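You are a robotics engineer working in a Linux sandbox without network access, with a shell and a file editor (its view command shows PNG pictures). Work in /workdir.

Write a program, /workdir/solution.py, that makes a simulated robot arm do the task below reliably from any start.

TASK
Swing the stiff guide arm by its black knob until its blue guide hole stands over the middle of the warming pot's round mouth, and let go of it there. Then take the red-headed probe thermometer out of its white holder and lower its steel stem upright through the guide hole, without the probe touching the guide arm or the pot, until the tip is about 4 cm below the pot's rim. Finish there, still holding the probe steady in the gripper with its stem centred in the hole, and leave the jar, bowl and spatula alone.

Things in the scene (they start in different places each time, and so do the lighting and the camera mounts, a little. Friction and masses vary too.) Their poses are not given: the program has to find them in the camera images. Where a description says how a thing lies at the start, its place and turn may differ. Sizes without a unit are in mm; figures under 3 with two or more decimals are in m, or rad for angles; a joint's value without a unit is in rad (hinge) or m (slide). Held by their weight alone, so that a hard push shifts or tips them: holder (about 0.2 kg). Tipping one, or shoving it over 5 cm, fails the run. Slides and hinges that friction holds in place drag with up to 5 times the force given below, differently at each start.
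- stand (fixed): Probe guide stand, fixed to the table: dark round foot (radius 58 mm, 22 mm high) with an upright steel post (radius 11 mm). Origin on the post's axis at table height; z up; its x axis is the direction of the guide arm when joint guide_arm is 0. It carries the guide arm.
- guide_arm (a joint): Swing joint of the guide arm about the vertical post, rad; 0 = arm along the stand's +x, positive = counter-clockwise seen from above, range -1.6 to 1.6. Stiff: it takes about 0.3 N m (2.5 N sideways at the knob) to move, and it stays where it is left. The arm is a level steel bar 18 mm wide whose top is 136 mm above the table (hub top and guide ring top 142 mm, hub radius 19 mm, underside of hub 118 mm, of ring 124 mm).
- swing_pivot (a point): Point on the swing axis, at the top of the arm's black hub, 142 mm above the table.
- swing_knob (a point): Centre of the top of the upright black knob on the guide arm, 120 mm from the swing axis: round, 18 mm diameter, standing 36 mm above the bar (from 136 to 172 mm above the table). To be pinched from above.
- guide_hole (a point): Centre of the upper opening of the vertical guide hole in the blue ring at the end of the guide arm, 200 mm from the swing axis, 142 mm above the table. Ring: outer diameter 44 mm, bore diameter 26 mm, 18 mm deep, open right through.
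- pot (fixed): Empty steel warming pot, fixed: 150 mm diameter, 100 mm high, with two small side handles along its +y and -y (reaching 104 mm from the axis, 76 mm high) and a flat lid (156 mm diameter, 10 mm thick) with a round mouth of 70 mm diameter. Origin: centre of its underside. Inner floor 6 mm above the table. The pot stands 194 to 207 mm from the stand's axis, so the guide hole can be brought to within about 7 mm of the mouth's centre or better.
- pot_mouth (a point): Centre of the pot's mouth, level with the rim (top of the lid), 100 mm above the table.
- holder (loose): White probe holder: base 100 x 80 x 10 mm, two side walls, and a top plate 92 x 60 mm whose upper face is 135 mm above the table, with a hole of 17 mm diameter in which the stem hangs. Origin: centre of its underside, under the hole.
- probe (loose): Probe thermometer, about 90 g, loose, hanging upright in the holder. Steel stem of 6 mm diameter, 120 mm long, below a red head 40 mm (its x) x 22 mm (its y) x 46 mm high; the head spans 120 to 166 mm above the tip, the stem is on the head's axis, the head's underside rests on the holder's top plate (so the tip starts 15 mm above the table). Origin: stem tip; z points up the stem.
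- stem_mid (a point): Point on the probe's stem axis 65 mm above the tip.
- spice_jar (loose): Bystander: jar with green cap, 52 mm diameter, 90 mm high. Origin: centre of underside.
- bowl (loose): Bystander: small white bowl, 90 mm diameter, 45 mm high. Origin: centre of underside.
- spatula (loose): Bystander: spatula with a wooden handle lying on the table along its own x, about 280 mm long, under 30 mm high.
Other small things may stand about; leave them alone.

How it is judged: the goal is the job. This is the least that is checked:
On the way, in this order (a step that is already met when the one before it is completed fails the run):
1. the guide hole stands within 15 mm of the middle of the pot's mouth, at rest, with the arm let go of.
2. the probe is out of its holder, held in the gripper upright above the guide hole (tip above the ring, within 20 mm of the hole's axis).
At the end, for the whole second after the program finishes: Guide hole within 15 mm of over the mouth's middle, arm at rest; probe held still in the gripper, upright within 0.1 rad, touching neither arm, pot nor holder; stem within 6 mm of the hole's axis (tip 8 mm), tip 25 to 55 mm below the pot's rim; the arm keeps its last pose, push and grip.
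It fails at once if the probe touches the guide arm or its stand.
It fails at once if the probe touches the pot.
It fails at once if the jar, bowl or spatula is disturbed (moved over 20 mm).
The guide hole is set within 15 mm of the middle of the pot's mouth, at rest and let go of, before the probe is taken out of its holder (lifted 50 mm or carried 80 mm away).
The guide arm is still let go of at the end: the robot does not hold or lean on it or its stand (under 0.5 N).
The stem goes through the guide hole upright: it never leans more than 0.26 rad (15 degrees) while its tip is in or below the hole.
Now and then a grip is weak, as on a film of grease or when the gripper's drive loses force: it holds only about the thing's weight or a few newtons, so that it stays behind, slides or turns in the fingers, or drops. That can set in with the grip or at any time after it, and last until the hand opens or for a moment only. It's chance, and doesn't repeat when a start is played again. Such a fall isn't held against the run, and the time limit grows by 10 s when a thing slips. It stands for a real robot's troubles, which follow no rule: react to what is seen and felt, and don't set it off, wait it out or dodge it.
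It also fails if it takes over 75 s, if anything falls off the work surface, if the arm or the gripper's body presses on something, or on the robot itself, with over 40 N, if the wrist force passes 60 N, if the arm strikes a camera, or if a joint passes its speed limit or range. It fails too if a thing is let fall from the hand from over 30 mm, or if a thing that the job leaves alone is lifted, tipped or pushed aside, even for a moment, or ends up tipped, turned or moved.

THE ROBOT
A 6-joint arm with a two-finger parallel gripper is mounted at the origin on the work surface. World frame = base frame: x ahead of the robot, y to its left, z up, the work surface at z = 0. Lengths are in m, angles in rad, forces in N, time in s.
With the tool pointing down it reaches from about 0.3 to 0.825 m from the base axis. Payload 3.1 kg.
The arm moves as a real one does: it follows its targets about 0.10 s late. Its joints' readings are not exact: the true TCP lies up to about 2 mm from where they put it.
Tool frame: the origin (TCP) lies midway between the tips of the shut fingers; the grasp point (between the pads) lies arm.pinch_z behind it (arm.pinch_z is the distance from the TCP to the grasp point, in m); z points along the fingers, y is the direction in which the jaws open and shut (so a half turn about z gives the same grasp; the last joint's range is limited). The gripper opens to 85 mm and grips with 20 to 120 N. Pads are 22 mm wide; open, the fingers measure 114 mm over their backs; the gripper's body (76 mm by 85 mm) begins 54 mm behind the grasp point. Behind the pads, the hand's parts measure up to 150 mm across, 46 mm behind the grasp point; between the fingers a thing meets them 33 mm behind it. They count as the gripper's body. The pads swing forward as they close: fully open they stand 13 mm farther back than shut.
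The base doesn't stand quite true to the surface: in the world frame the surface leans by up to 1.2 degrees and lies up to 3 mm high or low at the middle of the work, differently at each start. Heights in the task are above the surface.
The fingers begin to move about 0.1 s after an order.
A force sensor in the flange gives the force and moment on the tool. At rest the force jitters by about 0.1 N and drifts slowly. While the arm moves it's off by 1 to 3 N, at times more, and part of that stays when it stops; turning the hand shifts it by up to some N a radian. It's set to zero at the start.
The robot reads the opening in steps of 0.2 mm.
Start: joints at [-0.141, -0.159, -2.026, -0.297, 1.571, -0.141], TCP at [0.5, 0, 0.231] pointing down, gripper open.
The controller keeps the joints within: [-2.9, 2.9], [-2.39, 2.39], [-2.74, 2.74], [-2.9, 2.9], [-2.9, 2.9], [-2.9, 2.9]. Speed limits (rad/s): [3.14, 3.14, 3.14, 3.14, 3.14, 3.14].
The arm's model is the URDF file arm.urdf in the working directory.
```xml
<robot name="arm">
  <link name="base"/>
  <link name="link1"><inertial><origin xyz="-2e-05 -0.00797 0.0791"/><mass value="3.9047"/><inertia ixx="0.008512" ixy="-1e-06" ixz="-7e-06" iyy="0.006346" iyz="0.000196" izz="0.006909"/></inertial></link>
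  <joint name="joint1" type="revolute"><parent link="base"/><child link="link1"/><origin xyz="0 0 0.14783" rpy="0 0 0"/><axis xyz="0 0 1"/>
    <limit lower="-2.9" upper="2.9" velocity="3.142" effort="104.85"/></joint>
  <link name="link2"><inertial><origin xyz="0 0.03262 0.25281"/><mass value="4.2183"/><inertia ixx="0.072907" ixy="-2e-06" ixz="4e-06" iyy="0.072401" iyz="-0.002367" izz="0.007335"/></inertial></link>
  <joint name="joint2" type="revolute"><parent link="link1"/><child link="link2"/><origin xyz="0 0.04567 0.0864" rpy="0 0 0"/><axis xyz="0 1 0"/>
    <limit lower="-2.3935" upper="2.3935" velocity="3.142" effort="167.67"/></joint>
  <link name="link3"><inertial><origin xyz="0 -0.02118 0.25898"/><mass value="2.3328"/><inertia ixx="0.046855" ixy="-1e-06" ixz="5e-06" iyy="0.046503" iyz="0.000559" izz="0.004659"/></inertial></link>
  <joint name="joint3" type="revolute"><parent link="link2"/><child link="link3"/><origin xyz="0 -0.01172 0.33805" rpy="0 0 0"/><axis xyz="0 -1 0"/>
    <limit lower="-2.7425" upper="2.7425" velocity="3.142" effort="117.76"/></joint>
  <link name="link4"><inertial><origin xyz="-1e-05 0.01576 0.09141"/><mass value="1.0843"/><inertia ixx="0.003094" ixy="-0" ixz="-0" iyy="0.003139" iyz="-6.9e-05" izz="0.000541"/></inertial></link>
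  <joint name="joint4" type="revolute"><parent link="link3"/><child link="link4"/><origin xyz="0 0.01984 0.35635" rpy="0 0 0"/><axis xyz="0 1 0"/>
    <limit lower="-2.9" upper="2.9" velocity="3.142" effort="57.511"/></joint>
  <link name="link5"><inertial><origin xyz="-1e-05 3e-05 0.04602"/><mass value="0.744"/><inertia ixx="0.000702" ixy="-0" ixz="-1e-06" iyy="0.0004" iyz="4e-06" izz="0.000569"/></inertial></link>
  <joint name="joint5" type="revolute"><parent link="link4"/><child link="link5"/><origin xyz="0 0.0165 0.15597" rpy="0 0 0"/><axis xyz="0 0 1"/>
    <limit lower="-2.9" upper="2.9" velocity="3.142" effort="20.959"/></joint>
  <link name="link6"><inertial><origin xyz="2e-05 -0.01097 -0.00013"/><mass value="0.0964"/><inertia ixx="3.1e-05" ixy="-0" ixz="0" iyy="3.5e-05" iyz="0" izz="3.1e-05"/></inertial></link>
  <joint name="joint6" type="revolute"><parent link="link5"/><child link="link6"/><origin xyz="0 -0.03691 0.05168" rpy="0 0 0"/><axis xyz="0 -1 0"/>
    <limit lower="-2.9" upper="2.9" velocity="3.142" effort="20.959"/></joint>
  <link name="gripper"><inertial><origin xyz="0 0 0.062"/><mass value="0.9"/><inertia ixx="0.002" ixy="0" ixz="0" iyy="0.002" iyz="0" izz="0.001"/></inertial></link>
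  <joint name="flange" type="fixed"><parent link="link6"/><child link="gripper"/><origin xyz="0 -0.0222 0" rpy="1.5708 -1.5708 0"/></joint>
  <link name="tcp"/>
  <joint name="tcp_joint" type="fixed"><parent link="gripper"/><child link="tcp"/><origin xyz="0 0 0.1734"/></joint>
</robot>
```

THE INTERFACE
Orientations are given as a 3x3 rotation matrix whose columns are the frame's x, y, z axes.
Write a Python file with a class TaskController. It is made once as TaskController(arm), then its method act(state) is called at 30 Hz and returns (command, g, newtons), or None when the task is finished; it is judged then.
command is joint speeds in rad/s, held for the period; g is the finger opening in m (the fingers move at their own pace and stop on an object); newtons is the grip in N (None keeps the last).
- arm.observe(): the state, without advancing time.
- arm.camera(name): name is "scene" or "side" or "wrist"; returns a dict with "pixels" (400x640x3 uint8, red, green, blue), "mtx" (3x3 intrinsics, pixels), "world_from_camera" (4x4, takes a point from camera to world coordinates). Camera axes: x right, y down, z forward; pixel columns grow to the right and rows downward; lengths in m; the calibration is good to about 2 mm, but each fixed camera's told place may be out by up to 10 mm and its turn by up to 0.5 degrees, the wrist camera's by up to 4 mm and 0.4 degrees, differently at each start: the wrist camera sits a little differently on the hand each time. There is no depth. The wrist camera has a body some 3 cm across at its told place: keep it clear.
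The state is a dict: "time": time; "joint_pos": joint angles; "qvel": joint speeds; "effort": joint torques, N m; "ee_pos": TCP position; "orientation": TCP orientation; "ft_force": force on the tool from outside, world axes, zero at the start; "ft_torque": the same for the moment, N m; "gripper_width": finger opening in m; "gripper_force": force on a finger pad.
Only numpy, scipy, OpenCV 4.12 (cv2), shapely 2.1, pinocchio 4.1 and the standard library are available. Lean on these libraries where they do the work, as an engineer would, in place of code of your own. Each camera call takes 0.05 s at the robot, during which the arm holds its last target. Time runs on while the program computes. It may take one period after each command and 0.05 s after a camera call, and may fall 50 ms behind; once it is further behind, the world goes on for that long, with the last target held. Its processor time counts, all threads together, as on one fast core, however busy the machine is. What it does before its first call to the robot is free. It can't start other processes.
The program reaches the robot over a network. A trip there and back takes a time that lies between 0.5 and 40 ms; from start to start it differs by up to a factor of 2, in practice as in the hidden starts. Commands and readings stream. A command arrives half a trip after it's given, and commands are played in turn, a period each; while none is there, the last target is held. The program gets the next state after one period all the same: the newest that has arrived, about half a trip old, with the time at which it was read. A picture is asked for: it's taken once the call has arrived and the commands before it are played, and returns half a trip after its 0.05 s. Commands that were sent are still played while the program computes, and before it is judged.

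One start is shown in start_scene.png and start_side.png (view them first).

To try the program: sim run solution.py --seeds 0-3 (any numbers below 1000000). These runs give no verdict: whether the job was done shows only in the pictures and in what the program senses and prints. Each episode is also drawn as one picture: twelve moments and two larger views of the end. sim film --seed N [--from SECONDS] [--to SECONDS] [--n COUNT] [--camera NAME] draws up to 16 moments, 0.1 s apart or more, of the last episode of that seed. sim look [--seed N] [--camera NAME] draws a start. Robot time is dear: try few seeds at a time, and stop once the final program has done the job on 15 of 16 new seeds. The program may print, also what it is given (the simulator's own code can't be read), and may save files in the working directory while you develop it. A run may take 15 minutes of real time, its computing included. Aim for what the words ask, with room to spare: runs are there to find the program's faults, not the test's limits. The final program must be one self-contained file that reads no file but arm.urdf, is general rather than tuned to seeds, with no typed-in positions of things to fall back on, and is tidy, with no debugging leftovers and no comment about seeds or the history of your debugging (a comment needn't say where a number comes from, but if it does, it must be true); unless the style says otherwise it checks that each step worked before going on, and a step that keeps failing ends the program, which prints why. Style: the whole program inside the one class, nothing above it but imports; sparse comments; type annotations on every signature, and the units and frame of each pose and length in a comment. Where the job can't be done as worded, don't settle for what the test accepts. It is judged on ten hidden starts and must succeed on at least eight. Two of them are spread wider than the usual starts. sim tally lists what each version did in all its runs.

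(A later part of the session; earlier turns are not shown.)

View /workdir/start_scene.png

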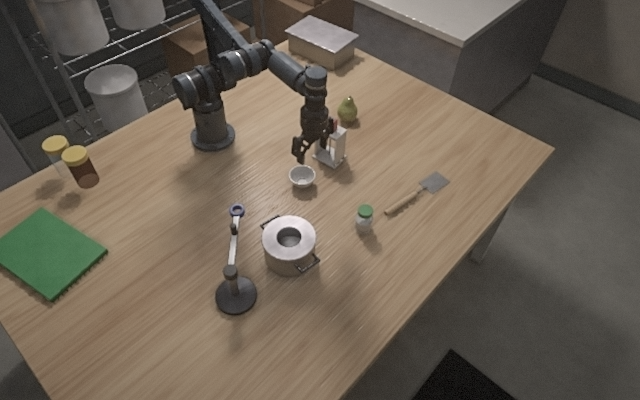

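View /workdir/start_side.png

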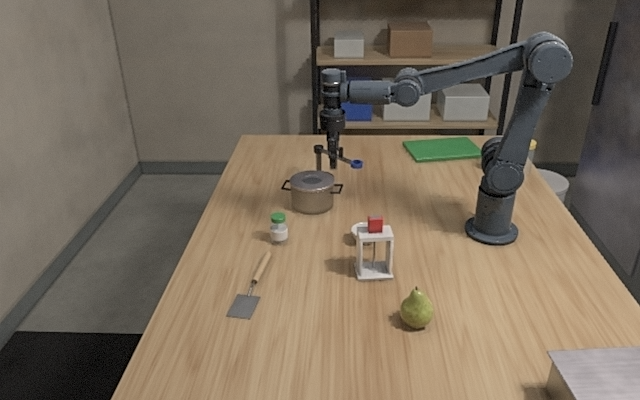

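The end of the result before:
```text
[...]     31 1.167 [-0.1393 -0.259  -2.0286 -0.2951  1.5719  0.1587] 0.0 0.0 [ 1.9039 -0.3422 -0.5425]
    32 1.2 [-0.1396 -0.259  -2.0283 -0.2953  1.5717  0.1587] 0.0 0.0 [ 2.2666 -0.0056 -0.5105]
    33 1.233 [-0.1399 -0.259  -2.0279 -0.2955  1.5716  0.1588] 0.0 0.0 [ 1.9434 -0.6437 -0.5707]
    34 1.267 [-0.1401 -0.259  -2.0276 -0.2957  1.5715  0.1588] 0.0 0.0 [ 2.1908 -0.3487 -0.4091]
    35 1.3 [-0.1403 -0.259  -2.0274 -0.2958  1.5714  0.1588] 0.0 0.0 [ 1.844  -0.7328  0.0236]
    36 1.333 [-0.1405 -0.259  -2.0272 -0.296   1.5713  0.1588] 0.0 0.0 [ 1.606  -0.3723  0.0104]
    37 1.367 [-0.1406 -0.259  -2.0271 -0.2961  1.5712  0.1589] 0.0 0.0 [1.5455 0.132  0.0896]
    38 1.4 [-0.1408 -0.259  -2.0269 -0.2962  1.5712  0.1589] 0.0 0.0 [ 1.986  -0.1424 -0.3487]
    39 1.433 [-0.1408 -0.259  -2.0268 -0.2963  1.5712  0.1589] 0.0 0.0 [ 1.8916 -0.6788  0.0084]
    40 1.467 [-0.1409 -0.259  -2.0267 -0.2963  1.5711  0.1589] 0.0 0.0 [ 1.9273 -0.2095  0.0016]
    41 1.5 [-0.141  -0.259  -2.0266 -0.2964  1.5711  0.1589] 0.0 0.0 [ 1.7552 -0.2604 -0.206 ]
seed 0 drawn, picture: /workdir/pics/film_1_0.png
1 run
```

```bash
cd /workdir; cat > collect.py <<'E'
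import numpy as np, pickle, pinocchio as pin, time, os
from scipy.spatial.transform import Rotation as Ro
np.set_printoptions(precision=4,suppress=True,linewidth=150)
class TaskController:
    def __init__(s,arm):
        s.arm=arm; s.m=pin.buildModelFromUrdf('arm.urdf'); s.d=s.m.createData(); s.f=s.m.getFrameId('tcp')
        s.gen=s.run(); s.log=[]; s.views=[]; s.g=0.085
    def ik(s,p,R,q):
        q=q.copy()
        for i in range(50):
            J=pin.computeFrameJacobian(s.m,s.d,q,s.f,pin.LOCAL_WORLD_ALIGNED)
            pin.framesForwardKinematics(s.m,s.d,q);T=s.d.oMf[s.f]
            e=np.r_[p-T.translation,pin.log3(R@T.rotation.T)]
            if np.linalg.norm(e)<1e-6:break
            dq=np.linalg.solve(J.T@J+1e-6*np.eye(6),J.T@e); q+=dq*min(1,.3/abs(dq).max())
        return q
    def act(s,st):
        s.st=st
        v=next(s.gen,None)
        if v is None: return None
        s.log.append(np.r_[st['time'],s.q,st['joint_pos'],st['ft_force']]); s.q=s.q+v/30
        return v,s.g,40
    def go(s,p,yaw,T):
        R=Ro.from_euler('z',yaw).as_matrix()@np.diag([1,-1,-1.])
        q0=s.q.copy(); q1=s.ik(np.array(p),R,q0); n=int(T*30); print(q1)
        for i in range(1,n+1):
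            u=i/n; yield (q0+(q1-q0)*(u*u*(3-2*u))-s.q)*30
        for i in range(20): yield np.zeros(6)
        c=s.arm.camera('wrist'); c['st']=s.arm.observe(); s.views.append(c)
    def run(s):
        s.q=np.array([-0.141, -0.159, -2.026, -0.297, 1.571, -0.141])
        print(s.st['joint_pos']-s.q)
        fixed=[s.arm.camera(n) for n in ['scene','side','wrist']]
        yield from s.go([.5,0,.45],0,1.2)
        fixed+=[s.arm.camera(n) for n in ['scene','side']]
        yield from s.go([.55,-.22,.28],0,1.2)
        yield from s.go([.6,-.2,.26],-1.4,1.2)
        yield from s.go([.6,-.25,.26],1.2,1.8)
        yield from s.go([.52,.26,.27],0.8,1.8)
        yield from s.go([.52,.28,.25],-0.8,1.4)
        n=len([f for f in os.listdir('d') if f.startswith('c_')])
        pickle.dump((fixed,s.views,np.array(s.log)),open(f'd/c_{os.getpid()}_{int(s.views[0]["pixels"].sum())}.pkl','wb'))
E
sim run collect.py --seeds 0,4,9; ls d/*.pkl
```

```text
seed 0: ran (14.53 s)
  peaks (forces smoothed over 0.04 s; joint_speed as a share of its limit): {'wrist_N': 3.04, 'joint_speed': 0.71}
  printed:
    [ 0.0026  0.0005 -0.0069  0.0076  0.0027 -0.    ]
    [-0.141  -0.1492 -1.3944  0.3256  1.5708 -0.1411]
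    [-0.4994  0.086  -1.6498 -0.165   1.5708 -0.4994]
    [-0.4331  0.2143 -1.56   -0.2035  1.5708  0.9669]
    [-0.5031  0.2656 -1.497  -0.1918  1.5708 -1.7031]
    [ 0.3424  0.0589 -1.7073 -0.1954  1.5708 -0.4576]
    [ 0.3746  0.0991 -1.7215 -0.2498  1.5708  1.1746]
seed 4: ran (14.55 s)
  peaks (forces smoothed over 0.04 s; joint_speed as a share of its limit): {'wrist_N': 2.42, 'joint_speed': 0.71}
  printed:
    [-0.0003  0.0005 -0.0004  0.0079  0.0022 -0.    ]
    [-0.141  -0.1492 -1.3944  0.3256  1.5708 -0.1411]
    [-0.4994  0.086  -1.6498 -0.165   1.5708 -0.4994]
    [-0.4331  0.2143 -1.56   -0.2035  1.5708  0.9669]
    [-0.5031  0.2656 -1.497  -0.1918  1.5708 -1.7031]
    [ 0.3424  0.0589 -1.7073 -0.1954  1.5708 -0.4576]
    [ 0.3746  0.0991 -1.7215 -0.2498  1.5708  1.1746]
seed 9: ran (14.54 s)
  peaks (forces smoothed over 0.04 s; joint_speed as a share of its limit): {'wrist_N': 2.65, 'joint_speed': 0.71}
  printed:
    [-0.0014  0.0005 -0.0069  0.0077  0.002   0.    ]
    [-0.141  -0.1492 -1.3944  0.3256  1.5708 -0.1411]
    [-0.4994  0.086  -1.6498 -0.165   1.5708 -0.4994]
    [-0.4331  0.2143 -1.56   -0.2035  1.5708  0.9669]
    [-0.5031  0.2656 -1.497  -0.1918  1.5708 -1.7031]
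    [ 0.3424  0.0589 -1.7073 -0.1954  1.5708 -0.4576]
    [ 0.3746  0.0991 -1.7215 -0.2498  1.5708  1.1746]
seed 0 drawn, picture: /workdir/pics/film_4_0.png
seed 4 drawn, picture: /workdir/pics/film_4_4.png
seed 9 drawn, picture: /workdir/pics/film_4_9.png
3 run
d/c_3483_88764104.pkl
d/c_3484_92127021.pkl
d/c_3485_94620409.pkl
```

```bash
cd /workdir; cat > v.py <<'E'
import pickle,glob,cv2,numpy as np
np.set_printoptions(precision=1,suppress=True,linewidth=170)
rows=[]
for f in sorted(glob.glob('d/c_*.pkl')):
    fx,vs,L=pickle.load(open(f,'rb'))
    im=[v['pixels'][:,:,::-1] for v in vs]
    rows+= [np.hstack(im[:3]),np.hstack(im[3:])]
cv2.imwrite('d/m.png',np.vstack(rows[:4]))
for i in range(0,230,2): print(round(L[i,0],2),(L[i,7:13]-L[max(i-3,0),1:7])*1000,L[i,13:])
E
python3 v.py
```

View /workdir/d/m.png

```text
0.0 [-0.3  0.5 -0.4  7.9  2.2 -0. ] [0. 0. 0.]
0.23 [-0.3  0.5 -0.2  7.9  2.2  0. ] [ 0.1  0.  -0.3]
0.3 [-0.3  0.6  1.5  7.2  2.2 -0. ] [ 0.8 -0.8 -0.7]
0.37 [-0.3  0.4  3.   6.8  2.2  0. ] [-0.5  0.5 -1.3]
0.43 [-0.3  0.1  3.7  6.9  2.2 -0. ] [-0.3  0.9 -0.9]
0.5 [-0.4 -0.4  4.1  7.   2.2  0. ] [ 0.4  0.5 -0.9]
0.57 [-0.3 -0.9  4.3  7.   2.2  0. ] [-0.8  0.3 -2. ]
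0.63 [-0.3 -1.6  4.4  6.9  2.2  0. ] [ 0.2 -0.1 -0.6]
0.7 [-0.4 -2.3  4.5  6.6  2.2  0. ] [-0.2 -0.  -0.8]
0.77 [-0.3 -3.1  4.4  6.3  2.3  0. ] [ 0.1  0.9 -0.2]
0.83 [-0.3 -3.9  4.3  5.9  2.3  0. ] [ 1.3  0.4 -0.3]
0.9 [-0.3 -4.8  4.1  5.3  2.3  0. ] [ 2.3  1.1 -0.9]
0.97 [-0.3 -5.6  3.8  4.7  2.3  0. ] [ 0.7  0.3 -1.2]
1.03 [-0.3 -6.5  3.4  4.   2.3  0. ] [ 0.8  0.6 -0.1]
1.1 [-0.3 -6.9  3.1  3.2  2.3  0. ] [1.1 0.7 1. ]
1.17 [-0.3 -6.9  2.4  2.4  2.4  0. ] [-0.1  0.6  0.4]
1.23 [-0.3 -7.1  1.8  1.4  2.4  0. ] [ 0.9 -0.4 -0.1]
1.3 [-0.3 -7.3  1.   0.4  2.4  0.1] [0.3 0.8 0.7]
1.37 [-0.3 -7.4  0.2 -0.8  2.4  0.1] [1.  0.4 0. ]
1.43 [-0.3 -6.4 -0.8 -2.   1.8  0. ] [0.8 0.6 1. ]
1.5 [-0.3 -4.3 -0.4 -0.   1.2  0.1] [ 0.7  0.1 -0.5]
1.57 [-0.3 -2.4 -0.6  0.9  0.8  0. ] [0.1 0.  0. ]
1.63 [-0.3 -1.4 -0.5  0.9  0.6  0.1] [-0.2 -0.3 -0. ]
1.7 [-0.3 -0.7 -0.5  0.9  0.4  0. ] [ 0.1 -0.1 -0.6]
1.77 [-0.3 -0.2 -0.5  0.9  0.2  0.1] [ 0.2 -0.3  0.3]
1.83 [-0.3  0.1 -0.5  0.9  0.1  0. ] [ 0.3 -0.1 -0.3]
1.9 [-0.3  0.2 -0.5  0.9  0.1  0.1] [-0.3  0.2  0. ]
1.97 [-0.3  0.3 -0.5  0.9 -0.   0.1] [ 0.2  0.2 -0.1]
2.03 [-0.3  0.3 -0.5  0.9 -0.1  0. ] [ 0.4  0.2 -0.2]
2.28 [-0.3  0.4 -0.5  0.9 -0.2  0.1] [-0.2 -0.  -0.2]
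2.34 [ 0.5  1.   0.3  1.9 -0.1  0.3] [-0.4  0.1  0.4]
2.41 [ 5.9  1.5  4.4  1.   0.5 -1.2] [-0.4  1.1  0.1]
2.48 [ 4.7  0.6  6.6 -1.7  0.6 -1.9] [-0.2 -0.1  2.4]
2.54 [ 3.8  1.9  4.9 -1.1  1.  -2.1] [-0.8  0.7  0.3]
2.61 [ 3.   2.3  4.5 -1.1  1.  -2.1] [-0.1  0.5  1.3]
2.68 [ 2.8  2.4  4.5 -1.2  1.  -2. ] [0.8 0.9 1.5]
2.74 [ 2.6  2.6  4.4 -1.   1.  -1.9] [0.1 1.7 0.6]
2.81 [ 2.5  2.8  4.4 -0.8  1.  -1.8] [0.2 0.6 0.6]
2.88 [ 2.5  2.9  4.4 -0.5  1.  -1.5] [ 0.   0.8 -0.6]
2.94 [ 2.5  3.   4.5 -0.1  1.  -1.3] [1.  3.3 0.3]
3.01 [ 2.6  3.   4.6  0.4  1.  -1. ] [ 0.5  1.4 -0.3]
3.08 [ 2.6  3.   4.7  1.   1.  -0.6] [ 0.8  0.7 -0.3]
3.14 [ 1.8  2.9  4.9  1.6  1.  -0.2] [0.4 1.7 1. ]
3.21 [-0.8  2.8  5.1  2.3  1.   0.3] [2.5 1.  0.5]
3.28 [-6.   2.6  5.3  3.1  0.5  0.8] [ 1.7 -0.1  0.2]
3.34 [-5.4  2.5  5.6  4.  -7.1  1.4] [ 1.6 -0.   0.1]
3.41 [-4.5  1.9  5.1  4.1 -7.7  1.7] [ 0.8 -1.4  0.1]
3.48 [-2.9  1.2  4.2  4.3 -7.1  2.1] [ 0.6 -0.3 -0.7]
3.54 [-2.3  0.9  3.   2.2 -5.1  1. ] [0.7 0.9 0. ]
3.61 [-2.3  0.8  2.4  0.9 -3.8  0.4] [0.7 0.9 0.5]
3.68 [-2.3  0.9  1.5  0.8 -2.9  0.2] [ 0.7  0.8 -0.1]
3.74 [-2.4  0.9  1.1  0.5 -2.3  0.1] [0.7 0.7 0.1]
3.81 [-2.3  0.9  0.7  0.5 -1.7  0.1] [0.5 0.4 0.2]
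3.88 [-2.4  0.9  0.4  0.4 -1.4  0.1] [0.3 1.  0.2]
3.94 [-2.3  0.9  0.2  0.3 -1.1  0.1] [0.7 0.6 0.1]
4.01 [-2.3  0.9  0.1  0.3 -0.9  0. ] [0.3 0.6 0.1]
4.08 [-1.8  0.9  0.   0.3 -0.7  0. ] [ 0.3  0.6 -0. ]
4.2 [-0.8  0.9 -0.1  0.2 -0.5  0. ] [0.4 0.3 0.2]
4.27 [-0.3  0.6 -0.3  0.  -0.5  3.4] [ 0.3 -0.1 -0.6]
4.33 [ 0.1 -0.4 -1.7 -0.4 -0.4  6.8] [0.5 0.5 0.1]
4.4 [ 0.2 -0.5 -4.8 -0.2 -0.4  7.9] [-0.4  0.3  0.5]
4.47 [ 0.3 -0.3 -8.1  0.1 -0.4  8.3] [-0.6  0.9 -0.6]
4.53 [ 0.3 -0.2 -9.1  0.1 -0.5  8.3] [ 0.1  1.1 -0.7]
4.6 [ 0.3 -0.3 -9.  -0.1 -0.5  8.1] [-0.6  1.2 -0.6]
4.67 [ 0.3 -0.3 -9.  -0.1 -0.4  7.7] [ 0.   2.1 -0.5]
4.73 [ 0.3 -0.3 -9.1 -0.1 -0.4  7.1] [0.6 1.2 0.5]
4.8 [ 0.3 -0.3 -9.1 -0.  -0.4  6.2] [-0.1  1.3  1.2]
4.87 [ 0.3 -0.4 -9.2 -0.  -0.4  5.1] [0.8 4.2 1.5]
4.93 [ 0.3 -0.4 -9.2  0.  -0.4  3.8] [-1.2  3.2  0.4]
5.0 [ 0.2 -0.5 -9.3  0.1 -0.4  2.3] [-0.1  4.1  0.1]
5.07 [ 0.2 -0.5 -9.4  0.1 -0.4  0.6] [-0.5  5.  -0.8]
5.13 [ 0.1 -0.6 -9.6  0.2 -0.4 -1.3] [0.4 4.9 0.1]
5.2 [ 0.1 -0.7 -9.7  0.2 -0.4 -3.5] [ 0.4  3.9 -0.4]
5.27 [ 0.  -0.9 -9.9  0.3 -0.4 -5.9] [1.2 3.8 0.5]
5.33 [ -0.1  -1.  -10.    0.4  -0.4  -8.5] [1. 4. 0.]
5.4 [ -0.1  -1.2 -10.1   0.5  -0.4 -10.4] [ 0.3  5.  -0.3]
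5.47 [-0.  -0.7 -8.4  0.4 -0.4 -5.3] [ 0.4  4.7 -0.2]
5.53 [-0.1 -0.6 -6.   0.1 -0.4 -2.6] [ 0.8  4.4 -0.5]
5.6 [-0.  -0.5 -4.2  0.1 -0.4 -1.6] [ 0.8  5.3 -0.2]
5.67 [-0.1 -0.2 -3.1  0.1 -0.4 -1.1] [ 0.6  4.6 -0.3]
5.73 [-0.  -0.  -2.2  0.1 -0.4 -0.8] [ 0.8  4.5 -0.5]
5.8 [-0.   0.1 -1.6  0.1 -0.4 -0.6] [ 0.6  4.6 -0.5]
5.87 [-0.   0.2 -1.2  0.1 -0.4 -0.5] [ 0.8  4.6 -0.8]
5.93 [-0.   0.3 -0.9  0.1 -0.4 -0.3] [ 0.4  4.9 -0.3]
6.0 [-0.   0.3 -0.7  0.1 -0.4 -0.3] [ 0.7  4.8 -0.6]
6.13 [-0.1  0.4 -0.4  0.1  0.2 -0.2] [ 0.6  5.3 -0.4]
6.2 [ 0.   0.5 -0.2  0.1  0.2 -2.2] [ 0.9  5.2 -0.2]
6.27 [ 0.6  0.5 -0.1 -0.   0.2 -5.5] [ 0.5  4.3 -0.2]
6.33 [ 1.7  0.6 -0.1 -0.2  0.2 -6.8] [-0.6  4.1 -0.1]
6.4 [ 3.2  0.6 -0.1 -0.5  0.2 -7.5] [0.7 3.7 0.1]
6.47 [ 4.7  0.6 -0.1 -0.8  0.2 -8.1] [-0.3  3.7 -1.3]
6.53 [ 5.2  0.6 -0.  -1.2  0.2 -8.5] [ 0.7  4.3 -0.6]
6.6 [ 5.3  0.6 -0.  -1.6  0.2 -8.8] [ 0.1  4.2 -0.1]
6.67 [ 5.4  0.6 -0.1 -2.1  0.2 -9. ] [ 0.2  3.2 -0.2]
6.73 [ 5.4  0.7 -0.  -2.7  0.2 -9.1] [-0.6  4.9 -0.1]
6.8 [ 5.4  0.6 -0.  -3.3  0.2 -9. ] [-0.9  3.9 -0.9]
6.87 [ 5.4  0.7 -0.  -3.9  0.2 -8.8] [-0.1  2.3 -0.8]
6.93 [ 5.4  0.7 -0.1 -4.5  0.2 -8.6] [1.5 3.3 0.9]
7.0 [ 5.5  0.7 -0.  -5.2  0.2 -8.2] [0.6 1.  0.2]
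7.07 [ 5.4  0.7 -0.1 -5.8  0.2 -7.7] [-0.5 -0.1  0.3]
7.13 [ 5.4  0.7 -0.1 -6.5  0.2 -7.1] [ 1.1 -0.1 -0.7]
7.2 [ 5.4  0.7 -0.  -6.6  0.2 -6.3] [ 0.4 -0.2 -0.3]
7.27 [ 5.5  0.7 -0.1 -6.3  0.2 -5.5] [1.2 0.3 0.7]
7.33 [ 5.5  0.7 -0.1 -6.3  0.2 -4.5] [2.7 0.1 0.5]
7.4 [ 5.5  0.7 -0.2 -6.3  0.2 -3.4] [ 1.7 -0.9  0.1]
7.47 [ 5.5  0.6 -0.2 -6.3  0.2 -2.1] [ 2.7 -0.2 -0. ]
7.53 [ 5.5  0.6 -0.2 -6.3  0.2 -0.8] [ 3.  -0.6  0.2]
7.6 [ 5.4  0.6 -0.2 -6.3  0.2  0.7] [ 3.4 -0.4  0.8]
7.67 [ 5.2  0.6 -0.3 -6.3  0.2  2.2] [ 3.7 -0.2 -0.2]
7.73 [ 5.2  0.6 -0.3 -6.3  0.2  3.9] [ 3.7 -1.1  0.2]
7.8 [ 5.2  0.5 -0.4 -6.3  0.2  5.7] [ 4.7 -0.9 -0.4]
7.87 [ 5.2  0.5 -0.4 -6.3  0.2  7.7] [ 4.9 -0.5  0.4]
7.93 [ 5.3  0.5 -0.4 -6.   0.2  8.8] [3.9 0.2 0.2]
8.0 [ 4.6  0.5 -0.3 -4.5  0.2  4.4] [ 3.9  0.1 -0. ]
8.07 [ 3.6  0.5 -0.3 -3.3  0.2  2.2] [ 4.1 -0.7 -0.4]
```

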